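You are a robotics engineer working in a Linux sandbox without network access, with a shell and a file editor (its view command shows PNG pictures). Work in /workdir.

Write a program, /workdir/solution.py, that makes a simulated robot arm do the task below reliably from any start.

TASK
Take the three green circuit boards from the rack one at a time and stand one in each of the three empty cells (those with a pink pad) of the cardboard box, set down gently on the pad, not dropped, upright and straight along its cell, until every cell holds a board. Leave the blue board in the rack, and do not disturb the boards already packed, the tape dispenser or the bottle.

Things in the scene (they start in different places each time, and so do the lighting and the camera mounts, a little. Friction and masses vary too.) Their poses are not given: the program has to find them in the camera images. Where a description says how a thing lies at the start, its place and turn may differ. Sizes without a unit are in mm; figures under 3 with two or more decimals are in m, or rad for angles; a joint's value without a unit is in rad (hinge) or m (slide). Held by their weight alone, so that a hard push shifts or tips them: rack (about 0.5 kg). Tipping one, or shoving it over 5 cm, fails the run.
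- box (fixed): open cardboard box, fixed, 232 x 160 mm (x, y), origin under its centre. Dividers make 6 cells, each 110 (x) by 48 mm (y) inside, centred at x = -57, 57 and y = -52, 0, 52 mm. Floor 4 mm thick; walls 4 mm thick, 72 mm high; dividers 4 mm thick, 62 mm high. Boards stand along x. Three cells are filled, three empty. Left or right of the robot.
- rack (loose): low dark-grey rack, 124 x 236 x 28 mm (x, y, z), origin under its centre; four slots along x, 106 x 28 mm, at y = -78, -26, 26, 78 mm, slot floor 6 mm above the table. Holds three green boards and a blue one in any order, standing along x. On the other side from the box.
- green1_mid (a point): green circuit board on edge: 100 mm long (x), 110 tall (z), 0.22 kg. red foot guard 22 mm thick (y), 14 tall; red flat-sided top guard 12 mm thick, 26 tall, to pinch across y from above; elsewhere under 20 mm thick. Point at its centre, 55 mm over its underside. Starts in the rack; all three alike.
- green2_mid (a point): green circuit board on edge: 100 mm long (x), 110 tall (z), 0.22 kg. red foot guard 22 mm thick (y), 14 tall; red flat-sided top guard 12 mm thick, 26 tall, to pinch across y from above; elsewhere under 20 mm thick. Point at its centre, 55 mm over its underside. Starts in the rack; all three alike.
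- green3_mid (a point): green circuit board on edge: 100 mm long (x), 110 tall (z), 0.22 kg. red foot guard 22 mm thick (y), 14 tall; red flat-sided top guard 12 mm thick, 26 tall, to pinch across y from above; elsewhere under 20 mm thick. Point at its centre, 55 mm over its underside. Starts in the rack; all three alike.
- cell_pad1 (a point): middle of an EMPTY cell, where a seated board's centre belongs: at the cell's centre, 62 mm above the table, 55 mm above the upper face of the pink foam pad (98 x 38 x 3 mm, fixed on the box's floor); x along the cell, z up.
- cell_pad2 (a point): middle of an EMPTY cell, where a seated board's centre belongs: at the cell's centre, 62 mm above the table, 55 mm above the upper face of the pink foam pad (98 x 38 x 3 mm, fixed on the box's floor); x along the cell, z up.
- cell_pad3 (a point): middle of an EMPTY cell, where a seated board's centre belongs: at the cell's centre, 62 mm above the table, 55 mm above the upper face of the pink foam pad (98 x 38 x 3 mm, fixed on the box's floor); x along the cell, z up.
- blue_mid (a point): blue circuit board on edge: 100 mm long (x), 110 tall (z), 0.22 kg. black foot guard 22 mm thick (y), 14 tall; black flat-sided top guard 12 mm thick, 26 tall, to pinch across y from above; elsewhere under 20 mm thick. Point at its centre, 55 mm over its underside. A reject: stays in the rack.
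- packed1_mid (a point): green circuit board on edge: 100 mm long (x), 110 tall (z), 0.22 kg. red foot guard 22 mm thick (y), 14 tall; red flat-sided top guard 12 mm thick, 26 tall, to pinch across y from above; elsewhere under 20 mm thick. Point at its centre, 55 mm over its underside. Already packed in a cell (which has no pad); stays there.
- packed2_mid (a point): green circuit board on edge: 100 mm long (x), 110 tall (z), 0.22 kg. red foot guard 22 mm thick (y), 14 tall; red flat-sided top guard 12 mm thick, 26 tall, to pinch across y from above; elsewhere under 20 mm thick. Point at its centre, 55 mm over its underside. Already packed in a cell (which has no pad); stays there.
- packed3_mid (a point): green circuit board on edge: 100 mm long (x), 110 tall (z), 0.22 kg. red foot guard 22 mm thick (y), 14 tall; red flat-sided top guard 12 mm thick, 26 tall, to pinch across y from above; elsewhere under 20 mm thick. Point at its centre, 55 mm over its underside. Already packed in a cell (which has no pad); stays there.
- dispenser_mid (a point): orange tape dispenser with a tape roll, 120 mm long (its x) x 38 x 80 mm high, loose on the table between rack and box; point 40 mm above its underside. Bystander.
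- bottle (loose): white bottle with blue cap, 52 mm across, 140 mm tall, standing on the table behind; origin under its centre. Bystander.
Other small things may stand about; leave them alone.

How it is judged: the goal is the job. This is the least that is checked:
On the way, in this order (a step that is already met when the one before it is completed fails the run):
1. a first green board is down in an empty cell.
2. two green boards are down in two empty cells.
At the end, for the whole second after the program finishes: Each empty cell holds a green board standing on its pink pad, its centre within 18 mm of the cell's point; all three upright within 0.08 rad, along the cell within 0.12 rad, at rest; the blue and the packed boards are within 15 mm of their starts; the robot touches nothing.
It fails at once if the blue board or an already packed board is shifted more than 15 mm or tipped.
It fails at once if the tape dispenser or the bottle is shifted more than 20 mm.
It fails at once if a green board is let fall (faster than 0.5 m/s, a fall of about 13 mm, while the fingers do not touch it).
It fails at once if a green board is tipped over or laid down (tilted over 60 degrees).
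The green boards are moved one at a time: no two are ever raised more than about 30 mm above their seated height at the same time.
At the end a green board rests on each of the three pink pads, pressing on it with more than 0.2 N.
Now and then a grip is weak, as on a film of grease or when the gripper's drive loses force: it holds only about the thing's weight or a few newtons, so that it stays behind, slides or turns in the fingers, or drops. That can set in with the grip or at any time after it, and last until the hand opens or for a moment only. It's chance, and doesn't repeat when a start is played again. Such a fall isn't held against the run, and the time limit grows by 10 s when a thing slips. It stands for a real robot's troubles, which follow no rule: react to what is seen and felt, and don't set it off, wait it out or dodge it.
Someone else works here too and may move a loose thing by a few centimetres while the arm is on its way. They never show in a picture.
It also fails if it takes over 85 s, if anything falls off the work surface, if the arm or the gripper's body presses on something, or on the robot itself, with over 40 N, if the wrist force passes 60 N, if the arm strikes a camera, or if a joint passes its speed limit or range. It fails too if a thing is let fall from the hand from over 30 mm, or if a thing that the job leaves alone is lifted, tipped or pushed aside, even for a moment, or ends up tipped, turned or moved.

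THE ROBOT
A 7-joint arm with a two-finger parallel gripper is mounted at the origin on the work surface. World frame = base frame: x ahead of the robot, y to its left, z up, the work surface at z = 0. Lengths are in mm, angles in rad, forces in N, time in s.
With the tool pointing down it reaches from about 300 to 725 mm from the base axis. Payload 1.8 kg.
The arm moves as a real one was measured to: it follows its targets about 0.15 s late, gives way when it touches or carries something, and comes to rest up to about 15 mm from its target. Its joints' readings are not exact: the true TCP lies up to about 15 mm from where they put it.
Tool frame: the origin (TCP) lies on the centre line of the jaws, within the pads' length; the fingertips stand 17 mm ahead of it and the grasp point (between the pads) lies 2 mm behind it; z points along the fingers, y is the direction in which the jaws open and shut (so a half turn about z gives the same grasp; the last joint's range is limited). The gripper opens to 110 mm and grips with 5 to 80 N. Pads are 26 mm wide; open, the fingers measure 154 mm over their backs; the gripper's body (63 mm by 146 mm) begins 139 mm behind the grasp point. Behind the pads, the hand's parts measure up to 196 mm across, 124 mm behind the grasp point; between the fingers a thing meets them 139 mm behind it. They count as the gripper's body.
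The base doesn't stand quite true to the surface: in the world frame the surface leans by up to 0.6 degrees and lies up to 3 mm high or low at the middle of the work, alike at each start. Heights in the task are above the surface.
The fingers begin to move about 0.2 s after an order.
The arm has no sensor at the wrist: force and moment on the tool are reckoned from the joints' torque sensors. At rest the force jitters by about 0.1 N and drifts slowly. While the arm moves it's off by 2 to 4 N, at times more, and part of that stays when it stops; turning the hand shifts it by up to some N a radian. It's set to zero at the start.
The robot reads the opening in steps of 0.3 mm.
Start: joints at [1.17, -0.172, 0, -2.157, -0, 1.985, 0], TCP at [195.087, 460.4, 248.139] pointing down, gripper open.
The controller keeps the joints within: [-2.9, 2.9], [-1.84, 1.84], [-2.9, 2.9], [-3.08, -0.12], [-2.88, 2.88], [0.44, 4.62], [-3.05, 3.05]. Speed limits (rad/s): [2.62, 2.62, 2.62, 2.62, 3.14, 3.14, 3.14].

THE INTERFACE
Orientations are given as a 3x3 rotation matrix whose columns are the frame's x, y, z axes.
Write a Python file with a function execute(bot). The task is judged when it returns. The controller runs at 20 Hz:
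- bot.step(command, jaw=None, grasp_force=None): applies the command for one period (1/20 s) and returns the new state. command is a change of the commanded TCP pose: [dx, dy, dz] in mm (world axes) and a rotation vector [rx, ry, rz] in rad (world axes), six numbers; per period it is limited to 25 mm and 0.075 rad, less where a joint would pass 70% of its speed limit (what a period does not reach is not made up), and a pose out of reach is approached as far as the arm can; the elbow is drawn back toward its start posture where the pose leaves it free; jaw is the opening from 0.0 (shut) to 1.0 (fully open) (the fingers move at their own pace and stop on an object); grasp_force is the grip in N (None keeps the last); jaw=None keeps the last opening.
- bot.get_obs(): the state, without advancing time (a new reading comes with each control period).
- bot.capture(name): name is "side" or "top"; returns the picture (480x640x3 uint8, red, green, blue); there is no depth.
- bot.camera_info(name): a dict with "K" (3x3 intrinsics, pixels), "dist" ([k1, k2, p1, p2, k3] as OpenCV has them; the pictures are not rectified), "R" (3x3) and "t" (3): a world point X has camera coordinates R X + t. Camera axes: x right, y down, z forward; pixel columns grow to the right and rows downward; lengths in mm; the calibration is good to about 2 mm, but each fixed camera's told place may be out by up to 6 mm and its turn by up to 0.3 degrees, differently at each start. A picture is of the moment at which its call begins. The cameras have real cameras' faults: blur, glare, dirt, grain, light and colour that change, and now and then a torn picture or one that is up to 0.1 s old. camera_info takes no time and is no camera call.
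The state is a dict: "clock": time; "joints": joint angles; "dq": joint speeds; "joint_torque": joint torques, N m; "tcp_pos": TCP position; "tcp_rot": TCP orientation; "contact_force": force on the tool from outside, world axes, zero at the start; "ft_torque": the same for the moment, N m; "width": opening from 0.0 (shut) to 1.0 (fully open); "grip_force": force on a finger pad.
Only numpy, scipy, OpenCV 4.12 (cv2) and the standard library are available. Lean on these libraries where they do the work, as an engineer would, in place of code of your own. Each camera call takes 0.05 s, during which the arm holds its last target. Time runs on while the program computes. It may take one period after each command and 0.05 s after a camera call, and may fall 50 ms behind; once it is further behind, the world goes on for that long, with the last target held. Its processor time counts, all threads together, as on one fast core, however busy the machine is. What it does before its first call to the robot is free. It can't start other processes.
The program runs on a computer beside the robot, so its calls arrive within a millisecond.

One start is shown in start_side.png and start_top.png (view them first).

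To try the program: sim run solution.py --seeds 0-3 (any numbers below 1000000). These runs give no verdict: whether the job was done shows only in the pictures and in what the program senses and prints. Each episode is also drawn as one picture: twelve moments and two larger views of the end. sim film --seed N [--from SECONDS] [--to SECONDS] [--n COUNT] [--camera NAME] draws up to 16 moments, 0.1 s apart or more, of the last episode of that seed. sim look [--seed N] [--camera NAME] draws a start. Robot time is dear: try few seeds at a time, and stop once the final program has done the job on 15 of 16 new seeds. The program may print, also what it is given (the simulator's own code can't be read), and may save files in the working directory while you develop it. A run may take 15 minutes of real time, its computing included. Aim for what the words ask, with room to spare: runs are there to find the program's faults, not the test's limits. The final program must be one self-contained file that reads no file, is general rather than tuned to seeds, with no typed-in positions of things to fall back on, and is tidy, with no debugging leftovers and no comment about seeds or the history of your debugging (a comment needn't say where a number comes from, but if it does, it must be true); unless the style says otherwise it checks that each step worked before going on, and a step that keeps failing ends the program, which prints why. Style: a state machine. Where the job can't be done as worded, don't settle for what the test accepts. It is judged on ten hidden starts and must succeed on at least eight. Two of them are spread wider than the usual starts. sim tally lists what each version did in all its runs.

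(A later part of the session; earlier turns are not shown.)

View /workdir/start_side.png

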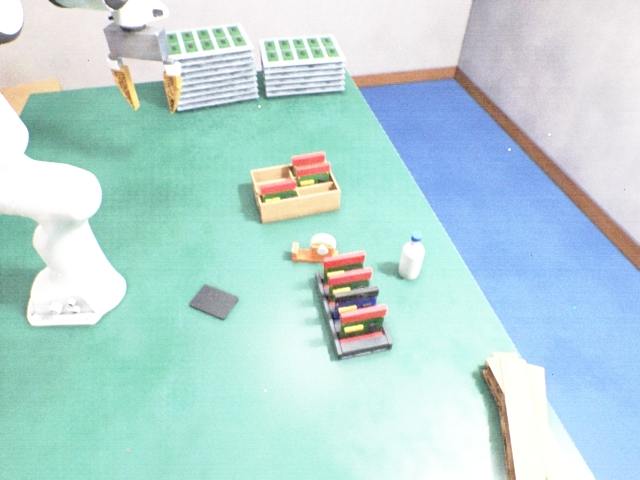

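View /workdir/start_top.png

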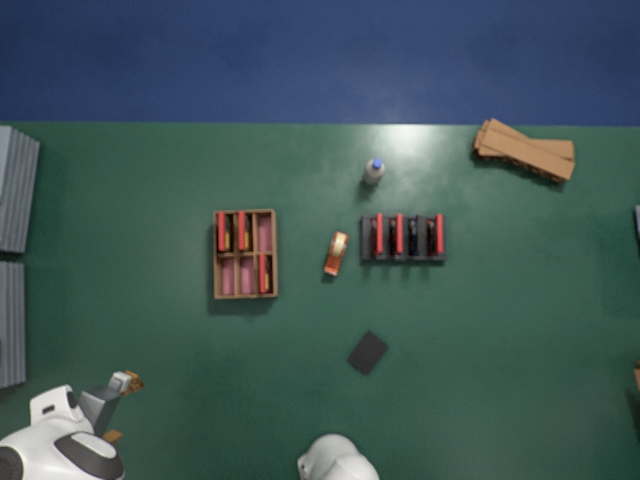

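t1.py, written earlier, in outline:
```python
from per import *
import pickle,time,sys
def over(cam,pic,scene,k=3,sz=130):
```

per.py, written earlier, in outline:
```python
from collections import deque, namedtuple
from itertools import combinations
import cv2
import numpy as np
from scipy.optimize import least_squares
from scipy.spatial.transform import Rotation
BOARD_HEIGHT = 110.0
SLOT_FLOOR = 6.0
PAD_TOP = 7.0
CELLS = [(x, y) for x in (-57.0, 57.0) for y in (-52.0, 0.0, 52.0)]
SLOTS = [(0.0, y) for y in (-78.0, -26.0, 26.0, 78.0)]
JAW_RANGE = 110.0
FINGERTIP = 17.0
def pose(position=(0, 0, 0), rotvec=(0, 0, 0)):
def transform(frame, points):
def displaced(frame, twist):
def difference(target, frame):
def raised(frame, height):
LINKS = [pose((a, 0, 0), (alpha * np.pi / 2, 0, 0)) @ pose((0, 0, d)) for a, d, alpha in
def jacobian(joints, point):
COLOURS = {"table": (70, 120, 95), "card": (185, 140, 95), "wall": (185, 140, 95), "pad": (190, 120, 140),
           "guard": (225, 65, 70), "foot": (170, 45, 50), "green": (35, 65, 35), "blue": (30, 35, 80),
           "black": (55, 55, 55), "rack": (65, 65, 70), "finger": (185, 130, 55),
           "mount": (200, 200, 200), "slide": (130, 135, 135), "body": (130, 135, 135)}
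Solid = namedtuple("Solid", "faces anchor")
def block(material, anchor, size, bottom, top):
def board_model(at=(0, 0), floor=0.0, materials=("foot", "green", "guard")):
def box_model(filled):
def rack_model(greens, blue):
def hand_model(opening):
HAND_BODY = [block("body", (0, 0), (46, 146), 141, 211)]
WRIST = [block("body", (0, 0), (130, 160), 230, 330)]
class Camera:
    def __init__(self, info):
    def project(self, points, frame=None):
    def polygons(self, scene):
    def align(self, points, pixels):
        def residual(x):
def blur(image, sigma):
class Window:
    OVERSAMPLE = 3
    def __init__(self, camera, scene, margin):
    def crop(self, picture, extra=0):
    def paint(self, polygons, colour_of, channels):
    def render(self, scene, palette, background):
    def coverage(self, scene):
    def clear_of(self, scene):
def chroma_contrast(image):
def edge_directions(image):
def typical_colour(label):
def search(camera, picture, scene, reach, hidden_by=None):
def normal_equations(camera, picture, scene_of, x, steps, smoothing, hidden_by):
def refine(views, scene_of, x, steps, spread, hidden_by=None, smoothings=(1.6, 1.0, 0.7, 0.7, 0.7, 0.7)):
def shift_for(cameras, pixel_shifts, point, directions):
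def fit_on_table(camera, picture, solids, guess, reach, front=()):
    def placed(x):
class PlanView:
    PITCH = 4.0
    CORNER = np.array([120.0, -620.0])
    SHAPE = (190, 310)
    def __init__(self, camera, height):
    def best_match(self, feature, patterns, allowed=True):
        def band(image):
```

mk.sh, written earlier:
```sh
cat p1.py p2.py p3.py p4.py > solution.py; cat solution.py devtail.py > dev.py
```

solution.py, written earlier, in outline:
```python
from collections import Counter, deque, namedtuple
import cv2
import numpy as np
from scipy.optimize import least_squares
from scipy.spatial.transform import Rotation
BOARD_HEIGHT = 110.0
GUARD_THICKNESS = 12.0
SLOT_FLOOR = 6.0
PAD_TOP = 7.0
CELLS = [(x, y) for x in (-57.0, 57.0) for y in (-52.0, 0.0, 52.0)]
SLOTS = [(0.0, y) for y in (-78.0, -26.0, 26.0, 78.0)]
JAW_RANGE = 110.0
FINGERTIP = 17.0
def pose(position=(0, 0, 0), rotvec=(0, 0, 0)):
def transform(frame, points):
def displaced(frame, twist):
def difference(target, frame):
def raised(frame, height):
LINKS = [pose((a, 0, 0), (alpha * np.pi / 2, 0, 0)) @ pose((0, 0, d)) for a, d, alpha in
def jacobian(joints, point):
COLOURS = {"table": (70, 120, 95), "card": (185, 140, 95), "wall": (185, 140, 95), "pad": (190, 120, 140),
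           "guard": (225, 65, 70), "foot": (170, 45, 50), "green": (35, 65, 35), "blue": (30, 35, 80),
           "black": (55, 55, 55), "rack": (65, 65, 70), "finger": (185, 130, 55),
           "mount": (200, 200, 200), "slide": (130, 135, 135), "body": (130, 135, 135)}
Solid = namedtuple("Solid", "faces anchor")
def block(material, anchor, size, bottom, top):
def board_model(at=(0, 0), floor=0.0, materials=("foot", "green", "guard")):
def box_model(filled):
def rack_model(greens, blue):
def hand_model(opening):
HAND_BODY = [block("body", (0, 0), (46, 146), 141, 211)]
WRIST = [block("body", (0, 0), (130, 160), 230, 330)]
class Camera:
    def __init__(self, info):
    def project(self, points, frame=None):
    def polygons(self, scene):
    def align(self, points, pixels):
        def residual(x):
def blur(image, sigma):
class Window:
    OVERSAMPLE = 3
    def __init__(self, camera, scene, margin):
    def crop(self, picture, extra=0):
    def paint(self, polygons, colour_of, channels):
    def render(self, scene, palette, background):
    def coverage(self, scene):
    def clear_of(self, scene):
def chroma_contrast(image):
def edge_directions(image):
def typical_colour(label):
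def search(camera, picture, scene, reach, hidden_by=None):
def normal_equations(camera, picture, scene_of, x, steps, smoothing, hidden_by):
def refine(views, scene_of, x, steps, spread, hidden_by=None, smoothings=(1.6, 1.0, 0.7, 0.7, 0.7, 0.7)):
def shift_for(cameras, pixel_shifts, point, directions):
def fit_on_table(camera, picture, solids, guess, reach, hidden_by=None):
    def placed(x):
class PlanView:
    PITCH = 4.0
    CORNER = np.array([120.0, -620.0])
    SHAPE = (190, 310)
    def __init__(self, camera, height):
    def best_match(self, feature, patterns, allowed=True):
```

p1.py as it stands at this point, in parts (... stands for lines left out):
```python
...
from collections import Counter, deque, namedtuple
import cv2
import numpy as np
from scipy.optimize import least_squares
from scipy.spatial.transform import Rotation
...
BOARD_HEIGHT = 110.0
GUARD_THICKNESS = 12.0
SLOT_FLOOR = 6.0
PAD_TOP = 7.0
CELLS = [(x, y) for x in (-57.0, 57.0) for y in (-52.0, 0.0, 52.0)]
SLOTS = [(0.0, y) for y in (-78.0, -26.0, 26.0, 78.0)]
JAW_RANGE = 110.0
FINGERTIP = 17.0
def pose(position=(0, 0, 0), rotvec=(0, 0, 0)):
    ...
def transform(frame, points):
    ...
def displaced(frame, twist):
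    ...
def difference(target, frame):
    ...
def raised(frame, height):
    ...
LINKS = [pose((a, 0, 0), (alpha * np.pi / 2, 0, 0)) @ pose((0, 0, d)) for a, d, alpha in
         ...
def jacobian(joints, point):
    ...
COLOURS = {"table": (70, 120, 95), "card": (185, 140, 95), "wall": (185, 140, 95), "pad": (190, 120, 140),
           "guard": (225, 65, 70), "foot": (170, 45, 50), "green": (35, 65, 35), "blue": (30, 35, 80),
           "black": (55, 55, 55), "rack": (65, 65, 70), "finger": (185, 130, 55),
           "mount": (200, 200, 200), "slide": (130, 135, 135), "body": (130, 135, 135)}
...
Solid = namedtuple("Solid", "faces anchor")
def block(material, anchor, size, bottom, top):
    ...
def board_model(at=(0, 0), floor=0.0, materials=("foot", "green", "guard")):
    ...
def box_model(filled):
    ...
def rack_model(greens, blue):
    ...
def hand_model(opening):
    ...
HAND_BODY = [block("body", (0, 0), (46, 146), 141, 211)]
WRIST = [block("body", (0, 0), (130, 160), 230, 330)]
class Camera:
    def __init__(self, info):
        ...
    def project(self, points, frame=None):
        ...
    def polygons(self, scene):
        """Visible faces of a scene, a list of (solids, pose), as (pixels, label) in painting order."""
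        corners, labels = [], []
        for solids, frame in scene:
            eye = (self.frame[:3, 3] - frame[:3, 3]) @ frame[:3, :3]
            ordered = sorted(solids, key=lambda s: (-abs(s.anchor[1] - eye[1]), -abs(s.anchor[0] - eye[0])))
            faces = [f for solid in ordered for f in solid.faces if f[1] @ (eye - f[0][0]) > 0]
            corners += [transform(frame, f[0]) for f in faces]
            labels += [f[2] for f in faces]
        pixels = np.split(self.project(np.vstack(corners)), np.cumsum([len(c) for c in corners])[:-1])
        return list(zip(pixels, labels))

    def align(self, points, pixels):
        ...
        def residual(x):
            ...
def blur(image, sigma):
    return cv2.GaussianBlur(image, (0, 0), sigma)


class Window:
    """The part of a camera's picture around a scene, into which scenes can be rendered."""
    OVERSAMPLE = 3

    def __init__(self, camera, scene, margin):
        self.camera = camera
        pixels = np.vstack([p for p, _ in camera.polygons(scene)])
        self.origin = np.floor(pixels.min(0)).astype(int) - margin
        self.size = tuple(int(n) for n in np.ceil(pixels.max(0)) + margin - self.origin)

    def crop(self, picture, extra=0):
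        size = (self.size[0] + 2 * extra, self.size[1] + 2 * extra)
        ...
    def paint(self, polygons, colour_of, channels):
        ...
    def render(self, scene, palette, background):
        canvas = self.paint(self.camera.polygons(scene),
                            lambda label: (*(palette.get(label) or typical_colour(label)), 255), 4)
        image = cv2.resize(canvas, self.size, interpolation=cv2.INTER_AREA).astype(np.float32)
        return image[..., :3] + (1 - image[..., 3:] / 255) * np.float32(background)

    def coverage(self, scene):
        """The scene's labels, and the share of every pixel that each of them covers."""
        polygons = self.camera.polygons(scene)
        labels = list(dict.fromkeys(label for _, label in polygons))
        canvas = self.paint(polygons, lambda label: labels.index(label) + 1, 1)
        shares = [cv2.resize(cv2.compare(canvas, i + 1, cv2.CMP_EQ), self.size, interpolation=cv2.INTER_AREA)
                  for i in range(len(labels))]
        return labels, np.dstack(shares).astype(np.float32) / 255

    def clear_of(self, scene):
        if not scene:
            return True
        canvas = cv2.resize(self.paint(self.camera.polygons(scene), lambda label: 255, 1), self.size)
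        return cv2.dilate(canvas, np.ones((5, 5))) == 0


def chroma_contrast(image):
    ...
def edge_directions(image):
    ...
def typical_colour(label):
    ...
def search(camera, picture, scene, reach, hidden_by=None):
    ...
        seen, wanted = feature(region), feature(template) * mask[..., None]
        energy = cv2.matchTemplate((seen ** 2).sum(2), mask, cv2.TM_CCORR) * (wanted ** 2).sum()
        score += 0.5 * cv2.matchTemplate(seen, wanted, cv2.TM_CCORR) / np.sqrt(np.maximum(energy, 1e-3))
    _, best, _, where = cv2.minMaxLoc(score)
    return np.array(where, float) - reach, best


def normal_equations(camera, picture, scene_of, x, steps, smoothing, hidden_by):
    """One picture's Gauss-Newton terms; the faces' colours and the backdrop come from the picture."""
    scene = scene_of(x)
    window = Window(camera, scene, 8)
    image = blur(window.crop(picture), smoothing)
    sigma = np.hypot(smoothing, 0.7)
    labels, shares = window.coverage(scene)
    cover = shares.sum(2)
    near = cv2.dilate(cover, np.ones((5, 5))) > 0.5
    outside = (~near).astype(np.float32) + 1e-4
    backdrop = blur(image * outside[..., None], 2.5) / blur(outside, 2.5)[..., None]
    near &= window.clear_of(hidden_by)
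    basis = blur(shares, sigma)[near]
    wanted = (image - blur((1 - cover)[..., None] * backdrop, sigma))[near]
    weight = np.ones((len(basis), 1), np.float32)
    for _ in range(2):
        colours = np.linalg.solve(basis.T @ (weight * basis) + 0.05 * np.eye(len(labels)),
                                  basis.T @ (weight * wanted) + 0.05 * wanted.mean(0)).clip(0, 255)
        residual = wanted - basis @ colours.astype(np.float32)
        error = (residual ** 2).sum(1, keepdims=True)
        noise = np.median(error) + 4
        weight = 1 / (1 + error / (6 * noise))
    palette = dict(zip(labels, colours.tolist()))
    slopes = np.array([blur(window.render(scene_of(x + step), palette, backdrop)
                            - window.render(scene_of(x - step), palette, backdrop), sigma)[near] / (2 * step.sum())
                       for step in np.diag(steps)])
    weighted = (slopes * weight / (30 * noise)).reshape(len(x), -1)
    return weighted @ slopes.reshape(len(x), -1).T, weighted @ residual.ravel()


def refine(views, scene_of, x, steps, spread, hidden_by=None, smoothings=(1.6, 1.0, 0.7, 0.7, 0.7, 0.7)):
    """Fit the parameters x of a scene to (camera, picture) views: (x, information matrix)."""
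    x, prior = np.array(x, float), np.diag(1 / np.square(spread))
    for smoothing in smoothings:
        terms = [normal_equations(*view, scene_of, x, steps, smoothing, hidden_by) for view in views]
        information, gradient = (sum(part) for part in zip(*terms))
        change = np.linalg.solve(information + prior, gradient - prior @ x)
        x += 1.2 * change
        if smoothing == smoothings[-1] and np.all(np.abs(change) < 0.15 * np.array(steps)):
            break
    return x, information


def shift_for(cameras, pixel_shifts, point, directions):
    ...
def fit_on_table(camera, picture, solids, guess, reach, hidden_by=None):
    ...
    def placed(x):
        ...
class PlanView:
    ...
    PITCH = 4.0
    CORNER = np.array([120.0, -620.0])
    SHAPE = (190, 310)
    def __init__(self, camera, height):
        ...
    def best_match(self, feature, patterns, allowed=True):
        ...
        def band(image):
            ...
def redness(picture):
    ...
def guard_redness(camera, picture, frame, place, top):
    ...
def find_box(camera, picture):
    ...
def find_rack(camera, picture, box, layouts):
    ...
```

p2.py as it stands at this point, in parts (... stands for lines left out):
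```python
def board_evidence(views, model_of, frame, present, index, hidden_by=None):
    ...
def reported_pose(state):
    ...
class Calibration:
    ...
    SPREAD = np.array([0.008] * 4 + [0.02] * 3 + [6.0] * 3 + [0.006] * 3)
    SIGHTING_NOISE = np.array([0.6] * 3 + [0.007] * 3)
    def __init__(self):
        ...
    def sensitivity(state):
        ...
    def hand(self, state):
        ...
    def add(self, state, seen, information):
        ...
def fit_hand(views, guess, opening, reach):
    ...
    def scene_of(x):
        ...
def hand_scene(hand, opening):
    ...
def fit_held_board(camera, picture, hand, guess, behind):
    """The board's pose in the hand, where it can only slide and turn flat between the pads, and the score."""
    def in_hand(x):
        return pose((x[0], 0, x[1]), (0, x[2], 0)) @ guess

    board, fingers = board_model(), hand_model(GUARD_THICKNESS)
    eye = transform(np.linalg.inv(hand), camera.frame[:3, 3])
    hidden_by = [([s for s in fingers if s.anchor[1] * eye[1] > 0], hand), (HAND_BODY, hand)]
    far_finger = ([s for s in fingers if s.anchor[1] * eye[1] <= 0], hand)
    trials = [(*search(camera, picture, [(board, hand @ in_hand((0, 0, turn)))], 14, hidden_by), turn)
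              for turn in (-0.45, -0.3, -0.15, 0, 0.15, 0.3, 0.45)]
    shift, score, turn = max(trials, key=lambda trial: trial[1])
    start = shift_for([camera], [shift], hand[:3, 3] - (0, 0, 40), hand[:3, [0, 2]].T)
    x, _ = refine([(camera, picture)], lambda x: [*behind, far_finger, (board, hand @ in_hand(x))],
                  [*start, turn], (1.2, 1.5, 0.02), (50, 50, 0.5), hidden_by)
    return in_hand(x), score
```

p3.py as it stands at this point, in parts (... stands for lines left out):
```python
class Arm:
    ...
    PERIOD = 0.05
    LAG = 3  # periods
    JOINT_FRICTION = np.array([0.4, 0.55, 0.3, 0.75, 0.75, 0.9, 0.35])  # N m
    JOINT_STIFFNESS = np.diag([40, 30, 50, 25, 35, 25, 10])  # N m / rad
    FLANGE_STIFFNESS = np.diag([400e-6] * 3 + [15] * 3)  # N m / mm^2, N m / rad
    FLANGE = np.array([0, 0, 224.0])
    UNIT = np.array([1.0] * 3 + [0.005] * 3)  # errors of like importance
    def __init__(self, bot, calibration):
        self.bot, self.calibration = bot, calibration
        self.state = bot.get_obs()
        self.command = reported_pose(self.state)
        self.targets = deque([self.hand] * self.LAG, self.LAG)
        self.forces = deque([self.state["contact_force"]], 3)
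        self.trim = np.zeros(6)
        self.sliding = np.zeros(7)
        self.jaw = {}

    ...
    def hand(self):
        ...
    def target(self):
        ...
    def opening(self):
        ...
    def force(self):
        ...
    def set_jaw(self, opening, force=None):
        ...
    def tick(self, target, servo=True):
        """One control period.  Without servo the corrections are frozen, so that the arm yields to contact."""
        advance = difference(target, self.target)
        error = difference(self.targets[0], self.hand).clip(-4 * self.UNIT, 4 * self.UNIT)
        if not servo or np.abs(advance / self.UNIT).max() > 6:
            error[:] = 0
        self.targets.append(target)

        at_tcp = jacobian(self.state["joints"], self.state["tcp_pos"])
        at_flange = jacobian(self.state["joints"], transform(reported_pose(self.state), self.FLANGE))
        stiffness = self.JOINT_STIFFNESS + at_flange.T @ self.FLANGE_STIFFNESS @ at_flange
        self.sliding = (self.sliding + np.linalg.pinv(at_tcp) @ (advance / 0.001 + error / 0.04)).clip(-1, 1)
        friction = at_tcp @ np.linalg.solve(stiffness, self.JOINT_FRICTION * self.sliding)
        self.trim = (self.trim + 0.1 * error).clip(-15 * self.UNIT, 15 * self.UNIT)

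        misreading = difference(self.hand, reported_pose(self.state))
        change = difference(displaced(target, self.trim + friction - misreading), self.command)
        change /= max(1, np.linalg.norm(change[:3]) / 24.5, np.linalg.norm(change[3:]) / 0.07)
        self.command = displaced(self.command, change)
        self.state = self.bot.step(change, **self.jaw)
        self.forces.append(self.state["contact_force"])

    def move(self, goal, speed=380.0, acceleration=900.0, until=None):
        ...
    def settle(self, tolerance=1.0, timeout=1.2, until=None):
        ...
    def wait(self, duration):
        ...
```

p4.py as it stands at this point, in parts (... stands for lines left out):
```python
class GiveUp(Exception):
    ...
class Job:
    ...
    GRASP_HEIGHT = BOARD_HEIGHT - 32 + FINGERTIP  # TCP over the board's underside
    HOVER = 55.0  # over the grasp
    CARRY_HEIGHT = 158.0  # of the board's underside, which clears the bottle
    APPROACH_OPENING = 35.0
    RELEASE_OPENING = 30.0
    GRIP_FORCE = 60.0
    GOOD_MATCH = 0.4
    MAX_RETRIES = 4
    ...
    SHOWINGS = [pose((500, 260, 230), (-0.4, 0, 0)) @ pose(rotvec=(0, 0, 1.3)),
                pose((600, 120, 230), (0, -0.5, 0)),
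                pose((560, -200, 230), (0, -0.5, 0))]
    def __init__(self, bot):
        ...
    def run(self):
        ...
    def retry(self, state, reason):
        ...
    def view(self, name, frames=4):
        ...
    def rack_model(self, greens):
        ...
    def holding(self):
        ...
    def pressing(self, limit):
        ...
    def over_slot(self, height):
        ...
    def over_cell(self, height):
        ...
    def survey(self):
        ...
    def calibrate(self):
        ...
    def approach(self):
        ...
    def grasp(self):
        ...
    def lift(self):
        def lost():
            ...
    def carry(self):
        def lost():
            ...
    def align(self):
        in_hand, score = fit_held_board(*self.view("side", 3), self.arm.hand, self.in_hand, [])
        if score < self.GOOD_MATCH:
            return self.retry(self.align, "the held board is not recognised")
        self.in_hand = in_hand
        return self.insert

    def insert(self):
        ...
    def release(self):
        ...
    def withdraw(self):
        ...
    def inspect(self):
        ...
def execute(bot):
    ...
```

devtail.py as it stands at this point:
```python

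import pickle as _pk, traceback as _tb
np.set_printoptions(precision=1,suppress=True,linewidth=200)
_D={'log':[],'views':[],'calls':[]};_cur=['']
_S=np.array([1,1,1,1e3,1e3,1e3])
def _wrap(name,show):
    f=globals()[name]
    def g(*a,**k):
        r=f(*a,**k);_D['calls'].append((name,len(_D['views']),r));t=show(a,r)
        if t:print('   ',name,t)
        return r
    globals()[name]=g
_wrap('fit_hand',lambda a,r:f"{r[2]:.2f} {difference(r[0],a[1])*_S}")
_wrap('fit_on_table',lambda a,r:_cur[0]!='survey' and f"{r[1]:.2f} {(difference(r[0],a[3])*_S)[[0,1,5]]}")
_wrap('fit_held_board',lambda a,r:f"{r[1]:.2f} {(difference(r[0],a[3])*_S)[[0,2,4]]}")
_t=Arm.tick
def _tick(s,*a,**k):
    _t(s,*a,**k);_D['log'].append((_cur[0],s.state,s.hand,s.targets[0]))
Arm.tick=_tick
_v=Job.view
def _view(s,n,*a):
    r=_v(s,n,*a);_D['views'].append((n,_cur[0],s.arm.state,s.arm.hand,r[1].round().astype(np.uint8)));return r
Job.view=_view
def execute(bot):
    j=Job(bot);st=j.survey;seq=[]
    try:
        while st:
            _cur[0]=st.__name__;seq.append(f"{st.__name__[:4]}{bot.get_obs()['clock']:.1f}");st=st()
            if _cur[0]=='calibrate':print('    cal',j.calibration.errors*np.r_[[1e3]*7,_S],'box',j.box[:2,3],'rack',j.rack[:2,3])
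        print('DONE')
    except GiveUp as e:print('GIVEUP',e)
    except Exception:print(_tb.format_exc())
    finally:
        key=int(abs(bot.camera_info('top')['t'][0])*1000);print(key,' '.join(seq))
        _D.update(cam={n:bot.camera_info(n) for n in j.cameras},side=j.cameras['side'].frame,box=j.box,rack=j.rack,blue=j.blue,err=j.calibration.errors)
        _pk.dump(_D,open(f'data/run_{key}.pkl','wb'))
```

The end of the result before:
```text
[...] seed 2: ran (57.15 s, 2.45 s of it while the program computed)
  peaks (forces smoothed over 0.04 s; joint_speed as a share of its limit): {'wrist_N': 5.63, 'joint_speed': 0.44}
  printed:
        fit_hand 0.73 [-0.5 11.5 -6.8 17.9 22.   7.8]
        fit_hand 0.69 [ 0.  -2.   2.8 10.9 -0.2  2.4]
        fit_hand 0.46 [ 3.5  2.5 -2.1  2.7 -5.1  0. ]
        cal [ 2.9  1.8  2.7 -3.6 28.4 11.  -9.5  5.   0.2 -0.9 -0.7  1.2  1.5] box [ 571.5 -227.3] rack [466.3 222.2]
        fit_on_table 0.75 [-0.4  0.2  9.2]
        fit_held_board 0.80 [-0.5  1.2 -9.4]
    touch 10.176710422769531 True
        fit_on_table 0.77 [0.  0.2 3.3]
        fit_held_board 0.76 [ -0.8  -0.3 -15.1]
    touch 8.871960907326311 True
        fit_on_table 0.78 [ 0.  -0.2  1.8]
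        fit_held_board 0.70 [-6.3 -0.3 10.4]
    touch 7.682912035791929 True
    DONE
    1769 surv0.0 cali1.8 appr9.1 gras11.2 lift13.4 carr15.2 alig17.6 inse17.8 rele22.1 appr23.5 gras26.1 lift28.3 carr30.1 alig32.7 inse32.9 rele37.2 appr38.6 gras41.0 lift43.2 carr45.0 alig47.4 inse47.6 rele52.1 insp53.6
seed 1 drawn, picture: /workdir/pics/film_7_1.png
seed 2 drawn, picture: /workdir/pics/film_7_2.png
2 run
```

```bash
cd /workdir; cat > held.py <<'E'
from t1 import *
import solution as s
np.set_printoptions(precision=1,suppress=True,linewidth=200)
out=[]
for k in sys.argv[1:]:
    D=pickle.load(open(f'data/run_{k}.pkl','rb'));c=Camera(D['cam']['side']);c.frame=D['side']
    for n,st,o,h,im in D['views']:
        if st=='align':
            im=im.astype(np.float32);ih,sc=s.fit_held_board(c,im,h,pose((0,0,-95)),[]);print(k,round(sc,2),difference(ih,pose((0,0,-95)))[[0,2,4]]*[1,1,1e3])
            out.append(over(c,im,[(board_model(),h@ih)],5,90))
sheet(out,3)
E
cat > lg.py <<'E'
from t1 import *
np.set_printoptions(precision=1,suppress=True,linewidth=200)
D=pickle.load(open(f'data/run_{sys.argv[1]}.pkl','rb'));a,b=map(float,sys.argv[2:4])
for st,o,h,t in [l for l in D['log'] if a<=l[1]['clock']<=b][::int(sys.argv[4])]:
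    print(f"{o['clock']:.2f} {st[:5]} z{h[2,3]:.1f} w{o['width']*110:.1f} g{o['grip_force']:.1f}",difference(t,h)*[1,1,1,1e2,1e2,1e2],'F',o['contact_force'],'T',np.round(o['ft_torque']*100))
E
python3 held.py 33863 1769; python3 lg.py 1769 12 23 3
```

View /workdir/a.png

View /workdir/pics/film_7_2.png

```text
33863 0.69 [-2.2  0.2  6.2]
33863 0.66 [  1.2  -1.5 -25.7]
33863 0.56 [  1.4  -1.3 -24.1]
1769 0.8 [-0.5  1.2 -9.4]
1769 0.76 [ -0.8  -0.3 -15.1]
1769 0.7 [-6.3 -0.3 10.4]
12.03 grasp z111.3 w35.0 g0.0 [ 0.6  1.5  0.3  0.2 -0.2  0.1] F [ 0.3 -2.1  0.8] T [12.  2.  9.]
12.18 grasp z102.0 w35.0 g0.0 [ 0.1  1.2  1.7  0.1 -0.2  0.1] F [-0.1 -1.5 -0.4] T [16. -1.  3.]
12.32 grasp z96.9 w35.0 g0.0 [-0.4  0.5  4.1 -0.  -0.2 -0. ] F [ 0.2 -1.9 -0.4] T [15. -3.  7.]
12.47 grasp z96.6 w35.0 g0.0 [-0.2 -0.2  4.4 -0.1 -0.2 -0.1] F [-0.  -2.   0.2] T [15.  1.  7.]
12.62 grasp z97.2 w35.0 g0.0 [-0.4 -0.7  3.8 -0.1 -0.1 -0.2] F [-0.2 -2.1 -0.3] T [17. -0.  4.]
12.78 grasp z99.7 w35.0 g0.0 [-1.4 -1.1  1.3 -0.3  0.4 -0.2] F [-0.1 -1.8 -0.2] T [18. -5.  2.]
12.93 grasp z102.2 w35.0 g0.0 [-0.7 -0.7 -1.2 -0.2  0.4 -0.2] F [-0.7 -2.4 -0. ] T [19. -2.  4.]
13.07 grasp z102.9 w25.8 g0.0 [-0.4 -0.4 -1.9 -0.2  0.3 -0.3] F [-0.4 -2.2 -0.3] T [22. -4.  3.]
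13.22 grasp z102.9 w9.7 g60.0 [-0.3 -0.3 -1.9 -0.2  0.3 -0.3] F [-0.4 -2.1 -0.6] T [ 24. -11.   3.]
13.38 grasp z102.9 w9.7 g60.0 [-0.3 -0.3 -1.9 -0.2  0.3 -0.3] F [-0.3 -2.2 -1.2] T [ 23. -14.   2.]
13.53 lift z102.9 w9.7 g60.0 [-0.3 -0.3 -1.9 -0.2  0.3 -0.3] F [-0.4 -2.3 -1.5] T [ 19. -15.   0.]
13.68 lift z103.2 w9.7 g60.0 [-0.3 -0.4  0.8 -0.2  0.2 -0.3] F [-0.5 -2.2 -3. ] T [20. -1.  4.]
13.82 lift z106.6 w9.7 g60.0 [-1.3 -1.   4.9 -0.2 -0.  -0.3] F [-0.1 -2.5 -3.9] T [25. -3.  8.]
13.97 lift z116.8 w9.7 g60.0 [-3.  -1.3  6.7 -0.2 -0.2 -0.3] F [-0.2 -1.6 -4.5] T [ 27. -11.   3.]
14.12 lift z133.8 w9.7 g60.0 [-3.5 -1.4  6.2 -0.1 -0.2 -0.3] F [-0.4 -0.9 -4.2] T [ 21. -10.  -2.]
14.28 lift z155.3 w9.7 g60.0 [-2.9 -1.4  5.7 -0.   0.1 -0.4] F [-0.6 -1.3 -4.7] T [29. -9. -0.]
14.43 lift z179.8 w9.7 g60.0 [-2.5 -1.1  5.3  0.   0.3 -0.4] F [-0.4 -0.9 -3.2] T [19. -5. -2.]
14.57 lift z203.7 w9.7 g60.0 [-2.1 -0.8  2.5 -0.   0.5 -0.3] F [-1.  -0.  -2.1] T [10. -6. -7.]
14.72 lift z223.1 w9.7 g60.0 [-1.1 -0.4  0.9  0.   0.5 -0.3] F [-0.1 -1.1 -3.4] T [25. -4.  2.]
14.88 lift z238.4 w9.7 g60.0 [-0.1  0.1 -0.3  0.1  0.3 -0.2] F [-1.1 -1.2 -2.9] T [19. -7. -4.]
15.03 lift z250.1 w9.7 g60.0 [ 0.3  0.4 -1.3  0.1  0.1 -0.2] F [-1.7 -0.7 -2.9] T [ 18. -11. -11.]
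15.18 lift z257.8 w9.7 g60.0 [ 0.5  0.4 -1.9  0.1 -0.1 -0.2] F [-2.6 -0.4 -2.7] T [ 16. -16. -17.]
15.32 carry z261.5 w9.7 g60.0 [ 0.5  0.4 -2.5  0.1 -0.2 -0.2] F [-2.4  0.2 -2.5] T [ 18.  -1. -14.]
15.47 carry z261.2 w9.7 g60.0 [ 3.7 -3.8 -2.4  0.2 -0.2  0.6] F [-3.   1.5 -0.9] T [ 16.  10. -16.]
15.62 carry z259.7 w9.7 g60.0 [ 6.2 -8.5 -1.2  0.1  0.3  1.4] F [-3.1  1.9 -2.3] T [ 34.   4. -17.]
15.78 carry z259.4 w9.7 g60.0 [  7.9 -10.9  -1.6  -0.1   0.9   1.8] F [-2.5  0.9 -3. ] T [ 38.   3. -12.]
15.93 carry z259.6 w9.7 g60.0 [  9.9 -11.9  -2.7  -0.3   1.6   2.1] F [-2.4  1.4 -1.5] T [  8.  -2. -17.]
16.07 carry z258.9 w9.7 g60.0 [10.4 -8.7 -2.8 -0.   2.2  2.3] F [-2.3 -0.7 -1.6] T [  4.  -1. -14.]
16.23 carry z257.6 w9.7 g60.0 [10.7 -7.8 -2.4  0.6  2.6  2.3] F [-0.1 -2.1 -2.7] T [20. -6.  3.]
16.38 carry z257.1 w9.7 g60.0 [12.9 -8.1 -2.7  0.6  2.2  2.4] F [-0.8 -1.3 -3.1] T [ 9. -4. -4.]
16.52 carry z255.8 w9.7 g60.0 [10.9 -4.3 -2.1  0.6  1.9  2.3] F [-0.1 -2.8 -2.8] T [ 1. -9. -0.]
16.68 carry z253.5 w9.7 g60.0 [ 8.1 -2.1 -0.2  0.6  1.2  2.1] F [-0.6 -1.7 -3.1] T [  2. -15.  -4.]
16.82 carry z252.4 w9.7 g60.0 [5.  0.8 0.6 0.5 0.5 1.8] F [-1.8 -2.9 -3.1] T [  6. -20.  -9.]
16.98 carry z252.3 w9.7 g60.0 [ 0.1  4.9  0.7  0.3 -0.3  1.1] F [-1.4 -3.2 -2.9] T [  3. -17.  -7.]
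17.12 carry z252.7 w9.7 g60.0 [-2.1  1.   0.3 -0.3 -0.7  0.4] F [-1.9 -2.  -3.2] T [ 27. -12.  -8.]
17.27 carry z252.4 w9.7 g60.0 [-2.9 -1.6  0.6 -0.6 -0.7  0.1] F [-1.4 -2.1 -3.4] T [ 25. -27.  -8.]
17.43 carry z252.2 w9.7 g60.0 [-2.7 -1.   0.8 -0.9 -0.6  0.2] F [-1.8 -2.2 -3.7] T [ 20. -19.  -6.]
17.57 carry z252.3 w9.7 g60.0 [-2.1 -0.3  0.7 -1.  -0.6  0.1] F [-1.6 -2.1 -3.9] T [ 24. -18.  -7.]
17.94 inser z252.8 w9.7 g60.0 [ 0.5  0.6 -0.8  0.1 -0.9 -0.7] F [-1.7 -1.9 -3. ] T [ 25. -12.  -6.]
18.09 inser z247.3 w9.7 g60.0 [ 0.2 -0.2 -4.3 -0.1 -0.4 -0.8] F [-1.4 -1.8 -1.3] T [ 11. -11.  -6.]
18.24 inser z233.5 w9.7 g60.0 [ 1.5 -1.6 -3.9 -0.4 -0.1 -0.8] F [-0.7 -0.4 -0.9] T [-3.  1. -2.]
18.39 inser z220.7 w9.7 g60.0 [ 1.5 -2.   3.1 -0.6 -0.2 -0.8] F [-1.3  0.  -2.2] T [-6. -6. -8.]
18.54 inser z217.1 w9.7 g60.0 [ 0.1 -2.2  2.2 -0.7  0.1 -0.8] F [-1.8 -0.2 -1.2] T [ -2.  -8. -12.]
18.69 inser z212.3 w9.7 g60.0 [-0.6 -3.  -4.3 -0.8  0.4 -0.2] F [-1.1 -0.9  0. ] T [-1. -5. -6.]
18.84 inser z197.7 w9.7 g60.0 [-0.1 -3.6 -4.7 -0.9  0.3  0.3] F [-1.   0.2 -1.1] T [-2. -4. -7.]
18.99 inser z180.1 w9.7 g60.0 [ 0.  -3.3  1.5 -1.   0.   0.4] F [-1.5  0.6 -2.7] T [ -2.  -8. -11.]
19.14 inser z170.7 w9.7 g60.0 [-0.7 -2.5  5.2 -0.9  0.1  0.4] F [-1.9  0.2 -3.7] T [  8. -15. -14.]
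19.29 inser z170.2 w9.7 g60.0 [-0.4 -0.3  5.6 -0.2  0.  -0. ] F [-1.8  0.5 -2.5] T [  4.  -9. -14.]
19.44 inser z170.8 w9.7 g60.0 [ 0.1  1.7  5.   0.7 -0.2 -0.6] F [-1.   0.2 -3.2] T [  8. -10.  -8.]
19.59 inser z173.0 w9.7 g60.0 [-0.5  1.5  2.8  0.8  0.1 -0.7] F [-2.1  0.2 -3.2] T [ 14. -14. -14.]
19.74 inser z175.6 w9.7 g60.0 [-1.2  0.8  0.1  0.5  0.4 -0.3] F [-1.7 -0.2 -3.2] T [ 17. -14. -11.]
19.89 inser z176.2 w9.7 g60.0 [-1.3  0.5 -1.9  0.3  0.5  0. ] F [-1.6 -0.2 -3.1] T [ 18. -11. -10.]
20.04 inser z173.2 w9.7 g60.0 [ 0.7  0.  -4.9 -0.   0.1  0.2] F [-1.6 -0.2 -3.1] T [ 17. -13.  -9.]
20.19 inser z164.8 w9.7 g60.0 [ 2.  -0.4 -4.1 -0.3 -0.2  0.2] F [-2.2 -0.7 -3.3] T [ 17. -14. -14.]
20.34 inser z154.5 w9.7 g60.0 [ 1.6 -0.7 -1.3 -0.3 -0.3  0.2] F [-1.9 -0.9 -3.6] T [ 16. -16. -10.]
20.49 inser z145.7 w9.7 g60.0 [ 0.7 -0.7  0.  -0.3 -0.1  0.1] F [-1.2 -0.8 -3.4] T [ 15. -14.  -6.]
20.64 inser z138.4 w9.7 g60.0 [ 0.2 -0.7 -0.1 -0.4 -0.   0.1] F [-1.2 -1.2 -3.4] T [ 17. -13.  -6.]
20.79 inser z131.3 w9.7 g60.0 [ 0.1 -0.7 -0.5 -0.4  0.1  0.2] F [-1.4 -1.1 -3.4] T [ 18. -13.  -6.]
20.94 inser z123.7 w9.7 g60.0 [ 0.1 -0.8 -0.4 -0.4  0.1  0.2] F [-1.6 -1.1 -3. ] T [ 14. -13.  -9.]
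21.09 inser z116.0 w9.7 g60.0 [ 0.1 -0.9 -0.2 -0.4  0.1  0.2] F [-0.8  0.1 -3.4] T [ 12. -10.  -5.]
21.24 inser z109.0 w9.7 g60.0 [-0.  -1.   1.2 -0.4  0.1  0.2] F [-1.7 -0.3 -3.3] T [ 10. -12. -12.]
21.39 inser z105.6 w9.7 g60.0 [-0.3 -0.6  2.7 -0.3  0.1  0.1] F [-1.3 -0.4 -3.5] T [ 14. -13.  -8.]
21.54 inser z105.4 w9.7 g60.0 [-0.4  0.1  0.6  0.1  0.1 -0. ] F [-1.2 -0.2 -3. ] T [ 12. -13. -10.]
21.69 inser z104.5 w9.7 g60.0 [-0.1  0.2 -0.7  0.2  0.1  0. ] F [-1.1 -0.4 -2.6] T [13. -9. -7.]
21.84 inser z104.2 w9.7 g60.0 [-0.5  0.3 -2.6  0.1  0.2  0.1] F [-1.5 -0.5 -0. ] T [15. -3. -7.]
21.99 inser z104.0 w9.7 g60.0 [-0.6  0.4 -4.7  0.   0.3  0.1] F [-2.2 -0.6  2.7] T [19. 14. -6.]
22.14 relea z104.0 w9.7 g60.0 [-0.7  0.4 -4.7 -0.   0.4  0.1] F [-2.3 -0.7  2.7] T [13. 20. -7.]
22.29 relea z103.9 w9.7 g60.0 [-0.7  0.4 -4.7 -0.1  0.4  0.2] F [-2.4 -0.6  3.1] T [10. 25. -6.]
22.44 relea z101.6 w28.7 g0.0 [-0.5 -0.2 -2.4 -0.2  0.4  0.1] F [-1.2 -1.9 -0.9] T [19. -9. -3.]
22.59 relea z100.3 w29.8 g0.0 [-0.8 -0.5 -1.  -0.2  0.4  0.1] F [-1.2 -2.1 -1. ] T [ 22. -10.  -3.]
22.74 relea z100.4 w30.1 g0.0 [-0.9 -0.4 -0.4 -0.2  0.4  0.1] F [-1.7 -2.1 -1.1] T [22. -4. -4.]
22.89 relea z104.5 w30.1 g0.0 [-2.9  0.9  2.3  0.3  0.6 -0.2] F [-1.2 -1.7 -1.6] T [ 23. -12.  -4.]
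```

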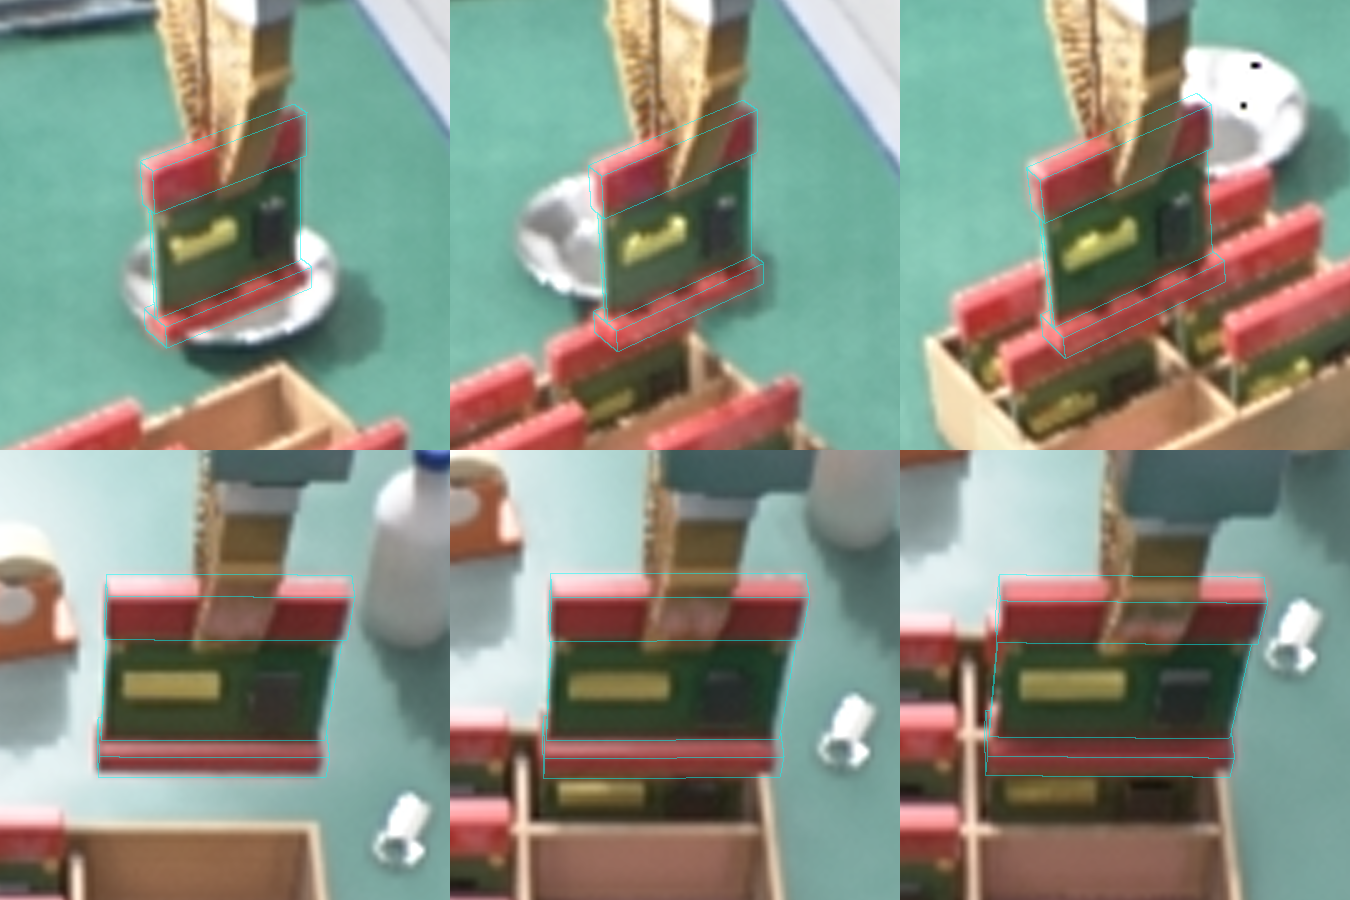

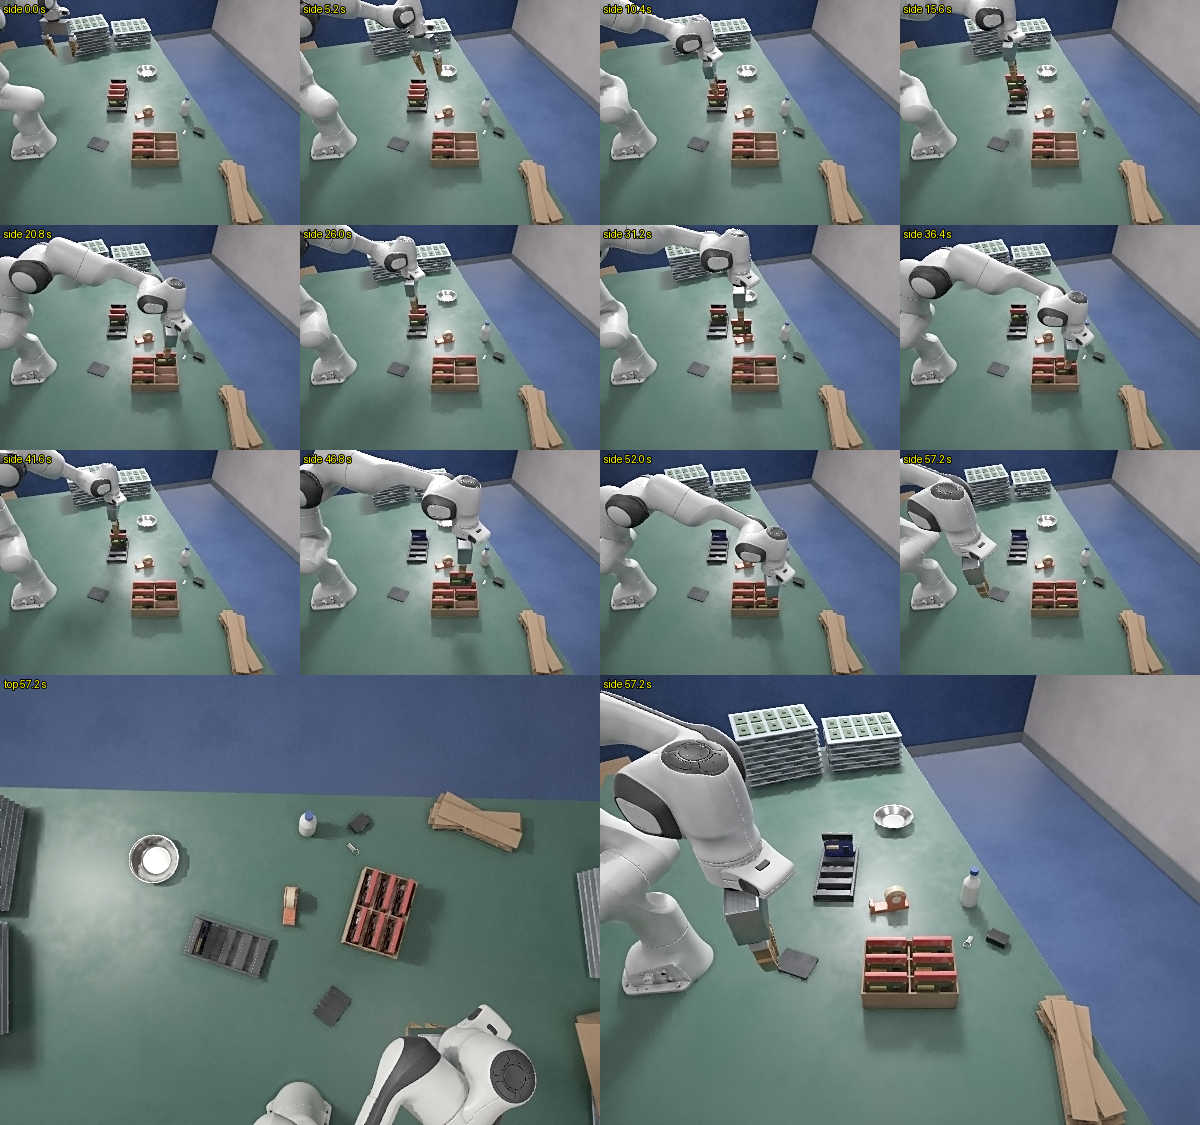

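```bash
cd /workdir; python3 - <<'E'
s=open('p1.py').read()
s=s.replace("smoothing, hidden_by):","smoothing, hidden_by, behind):")
s=s.replace("""    labels, shares = window.coverage(scene)
    cover""","""    labels, shares = window.coverage(scene)
    cover""").replace("window = Window(camera, scene, 8)","window = Window(camera, scene, 8, behind)")
s=s.replace("def __init__(self, camera, scene, margin):","def __init__(self, camera, scene, margin, behind=None):")
s=s.replace("""+ margin - self.origin)
""","""+ margin - self.origin)
        self.behind = [(p, (*label, "behind")) for p, label in camera.polygons(behind)
                       if np.all(p.max(0) > self.origin) and np.all(p.min(0) < self.origin + self.size)]
""")
s=s.replace("""        corners, labels = [], []
""","""        if not scene:
            return []
        corners, labels = [], []
""")
s=s.replace("self.paint(self.camera.polygons(scene),\n","self.paint(self.behind + self.camera.polygons(scene),\n").replace("polygons = self.camera.polygons(scene)","polygons = self.behind + self.camera.polygons(scene)")
s=s.replace("""        if not scene:
            return True
""","")
s=s.replace("hidden_by=None, smoothings=(1.6, 1.0, 0.7, 0.7, 0.7, 0.7)):","hidden_by=None, behind=None):").replace("    for smoothing in smoothings:","    smoothings = (1.6, 1.0, 0.7, 0.7, 0.7, 0.7, 0.7)\n    for smoothing in smoothings:").replace("smoothing, hidden_by) for","smoothing, hidden_by, behind) for")
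open('p1.py','w').write(s)
s=open('p2.py').read()
s=s.replace("[*behind, far_finger, (board","[(board").replace("(50, 50, 0.5), hidden_by)","(50, 50, 0.5), hidden_by, [*behind, far_finger])")
open('p2.py','w').write(s)
s=open('p3.py').read()
s=s.replace("""        error = difference(self.targets[0], self.hand).clip(-4 * self.UNIT, 4 * self.UNIT)
""","""        error = difference(self.targets[-self.LAG], self.hand)
        # Lagging along the path is no error to be trimmed away.
        travel = target[:3, 3] - self.targets[0][:3, 3]
        error[:3] -= travel * (travel @ error[:3]) / (travel @ travel + 1)
        error = error.clip(-4 * self.UNIT, 4 * self.UNIT)
""").replace("deque([self.hand] * self.LAG, self.LAG)","deque([self.hand] * 2 * self.LAG, 2 * self.LAG)")
open('p3.py','w').write(s)
s=open('p4.py').read()
s=s.replace("self.in_hand, [])","self.in_hand, [(self.rack_model(self.greens - {self.slot}), self.rack), (box_model(self.filled), self.box)])")
open('p4.py','w').write(s)
s=open('devtail.py').read().replace("s.targets[0]","s.targets[-3]");open('devtail.py','w').write(s)
s=open('held.py').read()
s=s.replace("    for n,st","    fl=find_box(Camera(D['cam']['top']),D['views'][0][4].astype(np.float32))[1]\n    for n,st").replace("-95)),[]);","-95)),[(box_model(fl),D['box'])]);fl.add(max(set(range(6))-fl,key=lambda i:CELLS[i][1],default=0));")
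open('held.py','w').write(s)
E
sh mk.sh; sed -i 's/from per/from solution/' t1.py; python3 held.py 33863 1769;  sim run dev.py --seeds 3-8
```

```text
33863 0.69 [-2.2  0.2  6.6]
33863 0.66 [  0.8  -0.7 -19.8]
33863 0.56 [ 0.3 -1.1 -9.5]
1769 0.8 [-0.5  1.2 -9.8]
1769 0.76 [ -0.6  -0.1 -17.4]
1769 0.7 [-5.5 -0.   3.8]
seed 3: ran (56.57 s, 2.52 s of it while the program computed)
  peaks (forces smoothed over 0.04 s; joint_speed as a share of its limit): {'wrist_N': 3.75, 'joint_speed': 0.36}
  printed:
        fit_hand 0.55 [-4.8  4.1 -5.  -2.3  9.  -0.3]
        fit_hand 0.67 [ 3.1 -3.4  1.7  6.5  1.1  2. ]
        fit_hand 0.70 [ 0.8 -1.1  1.  -1.3 -2.8  4.7]
        cal [ 2.4  5.9  0.6  6.  17.4 -3.3 -4.9 -0.4 -2.5 -1.9 -3.6  0.2  2.6] box [482.6 231.9] rack [ 487.9 -295.7]
        fit_on_table 0.75 [-1.6  0.4  0.2]
        fit_held_board 0.81 [-3.6  3.5 15.3]
    touch 8.117206303289947 True
        fit_on_table 0.74 [ -0.5   0.8 -15.3]
        fit_held_board 0.70 [-0.4  5.3 -5.7]
    touch 10.844081876972695 True
        fit_on_table 0.73 [ -2.    1.8 -26.8]
        fit_held_board 0.57 [  0.6   2.5 -13.3]
    touch 7.948724841951773 True
    DONE
    19084 surv0.0 cali1.7 appr9.1 gras11.3 lift13.1 carr14.9 alig17.6 inse17.9 rele22.3 appr23.8 gras26.7 lift28.5 carr30.3 alig32.7 inse33.0 rele37.3 appr38.7 gras41.3 lift43.1 carr44.9 alig47.0 inse47.3 rele51.7 insp53.2
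seed 4: ran (48.88 s, 2.38 s of it while the program computed)
  peaks (forces smoothed over 0.04 s; joint_speed as a share of its limit): {'wrist_N': 7.28, 'joint_speed': 0.46}
  printed:
        fit_hand 0.71 [ -8.5   8.3 -10.   13.   23.    7.7]
        fit_hand 0.48 [-0.7 -3.4  4.  -5.7  3.3 -9. ]
        fit_hand 0.35 [ 0.1  3.8 -1.1  8.9  3.7 10.4]
        cal [ -2.6   1.7   2.3  -3.8  29.3   0.9 -19.6  -1.7   0.6  -1.8  -7.2  -2.7  -1.7] box [ 539.5 -210.3] rack [602.4 102.2]
        fit_on_table 0.73 [ 0.6  1.1 -6.8]
        fit_held_board 0.75 [-0.1  0.8  3.6]
    touch 5.935858386940481 True
        fit_on_table 0.69 [ 0.6  1.4 -5.5]
        fit_held_board 0.79 [-2.2 -0.  -3.6]
    touch 6.683308058524062 True
        fit_on_table 0.69 [ 0.8  2.  -3. ]
        fit_held_board 0.76 [  4.8   0.8 -21.8]
    touch 62.15129705092872 False
    GIVEUP rim
    19376 surv0.0 cali1.9 appr9.3 gras11.3 lift13.1 carr14.9 alig16.6 inse16.8 rele21.3 appr22.8 gras24.6 lift26.5 carr28.3 alig30.1 inse30.3 rele35.0 appr36.4 gras38.4 lift40.4 carr42.2 alig44.5 inse44.8
seed 5: ran (54.79 s, 2.49 s of it while the program computed)
  peaks (forces smoothed over 0.04 s; joint_speed as a share of its limit): {'wrist_N': 3.64, 'joint_speed': 0.5}
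  printed:
        fit_hand 0.72 [-6.3  9.9 -6.7 18.7 33.2  9.6]
        fit_hand 0.39 [-2.1 -3.8  1.7 -4.2 -6.9 -1.5]
        fit_hand 0.67 [1.3 1.4 0.7 0.4 8.1 1.4]
        cal [ -2.4   3.2  -0.6  -1.5  30.8   1.2 -25.9  -1.9   3.2  -0.4  -3.7   1.8  -2.9] box [594.5 174. ] rack [ 638.2 -259.5]
        fit_on_table 0.73 [ 0.5  0.  -5.9]
        fit_held_board 0.77 [  1.4   3.3 -23.3]
    touch 8.648897517672765 True
        fit_on_table 0.73 [ 0.5 -0.1 -5.2]
        fit_held_board 0.64 [  2.    2.3 -22.8]
    touch 7.205497698696249 True
        fit_on_table 0.72 [-0.2  0.3 -5.2]
        fit_held_board 0.58 [-1.9  3.5 -3. ]
    touch 7.943316136635488 True
    DONE
    19008 surv0.0 cali1.8 appr9.1 gras11.4 lift13.2 carr15.0 alig17.4 inse17.6 rele22.0 appr23.4 gras25.8 lift27.6 carr29.4 alig31.6 inse31.9 rele35.8 appr37.2 gras39.4 lift41.2 carr43.0 alig44.9 inse45.1 rele49.6 insp51.0
seed 6: ran (21.24 s, 2.04 s of it while the program computed)
  peaks (forces smoothed over 0.04 s; joint_speed as a share of its limit): {'wrist_N': 6.14, 'joint_speed': 0.36}
  printed:
        fit_hand 0.76 [-10.2   7.   -7.6   7.8  29.9  14.5]
        fit_hand 0.32 [ 2.5 -3.7  2.9 -3.4 -8.5 -3.4]
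        fit_hand 0.43 [  0.3  -2.2   0.5 -11.7  -5.9  -6.5]
        cal [  1.    6.5   3.1   5.9  27.2  -3.5 -18.6  -3.1  -2.8  -2.5  -5.3   0.3   2. ] box [ 515.  -327.8] rack [624.2 150.7]
        fit_on_table 0.77 [  0.9   0.3 -14.3]
        fit_held_board 0.71 [  1.9   2.8 -36.3]
    touch 69.43554113420875 False
    GIVEUP rim
    3650 surv0.0 cali1.8 appr9.3 gras11.3 lift13.1 carr14.9 alig17.1 inse17.3
seed 7: ran (53.93 s, 2.53 s of it while the program computed)
  peaks (forces smoothed over 0.04 s; joint_speed as a share of its limit): {'wrist_N': 4.32, 'joint_speed': 0.49}
  printed:
        fit_hand 0.69 [-7.5  6.3 -6.   9.4  6.9  7.3]
        fit_hand 0.46 [ 3.8 -4.5 -0.9 -5.2 -1.5 -9.4]
        fit_hand 0.59 [ 1.   0.9  3.4 -5.4  6.1 14.5]
        cal [ 2.5  1.7  2.3  5.5 22.4 -8.6 -9.8  0.1 -2.8 -3.3 -7.  -2.   2.8] box [577.4 194.4] rack [461.1 -68.4]
        fit_on_table 0.79 [ 1.   0.2 -2.4]
        fit_held_board 0.83 [-2.   3.6 -1.6]
    touch 8.832365094169276 True
        fit_on_table 0.78 [ 0.4  0.2 -0.2]
        fit_held_board 0.76 [-5.3 -0.6 28.6]
    touch 6.306679998695799 True
        fit_on_table 0.76 [0.3 0.5 1.7]
        fit_held_board 0.64 [-5.  -2.  11.3]
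    touch 7.344654048544129 True
    DONE
    13416 surv0.0 cali1.7 appr9.1 gras11.4 lift13.2 carr15.0 alig16.8 inse17.0 rele21.4 appr22.9 gras25.0 lift26.8 carr28.6 alig30.4 inse30.6 rele35.0 appr36.5 gras38.7 lift41.0 carr42.8 alig44.1 inse44.3 rele48.8 insp50.3
seed 8: ran (35.41 s, 2.16 s of it while the program computed)
  peaks (forces smoothed over 0.04 s; joint_speed as a share of its limit): {'wrist_N': 5.38, 'joint_speed': 0.45}
  printed:
        fit_hand 0.75 [-5.7  4.5 -6.2  4.9 29.   6.3]
        fit_hand 0.65 [ 0.3 -1.6  6.6 37.2  2.4  8.5]
        fit_hand 0.37 [-1.3  6.6  1.1 17.8  3.9 17.4]
        cal [ -0.5  -0.3   1.8 -13.6  33.5   8.7 -16.4   3.7  -3.7   5.2  -7.2  -0.5   1.6] box [ 470.6 -133.3] rack [538.6 268.2]
        fit_on_table 0.74 [-0.2 -0.7 10.6]
        fit_held_board 0.74 [-1.8 -2.2 -8.2]
    touch 5.352408825013029 True
        fit_on_table 0.74 [ 1.  -0.1  9.3]
        fit_held_board 0.76 [  0.5  -3.1 -12. ]
    touch 55.861837321939404 False
    GIVEUP rim
    15251 surv0.0 cali1.8 appr9.3 gras11.4 lift13.7 carr15.4 alig17.1 inse17.3 rele22.0 appr23.4 gras25.3 lift27.1 carr28.9 alig31.0 inse31.3
seed 3 drawn, picture: /workdir/pics/film_13_3.png
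seed 4 drawn, picture: /workdir/pics/film_13_4.png
seed 5 drawn, picture: /workdir/pics/film_13_5.png
seed 6 drawn, picture: /workdir/pics/film_13_6.png
seed 7 drawn, picture: /workdir/pics/film_13_7.png
seed 8 drawn, picture: /workdir/pics/film_13_8.png
6 run
```

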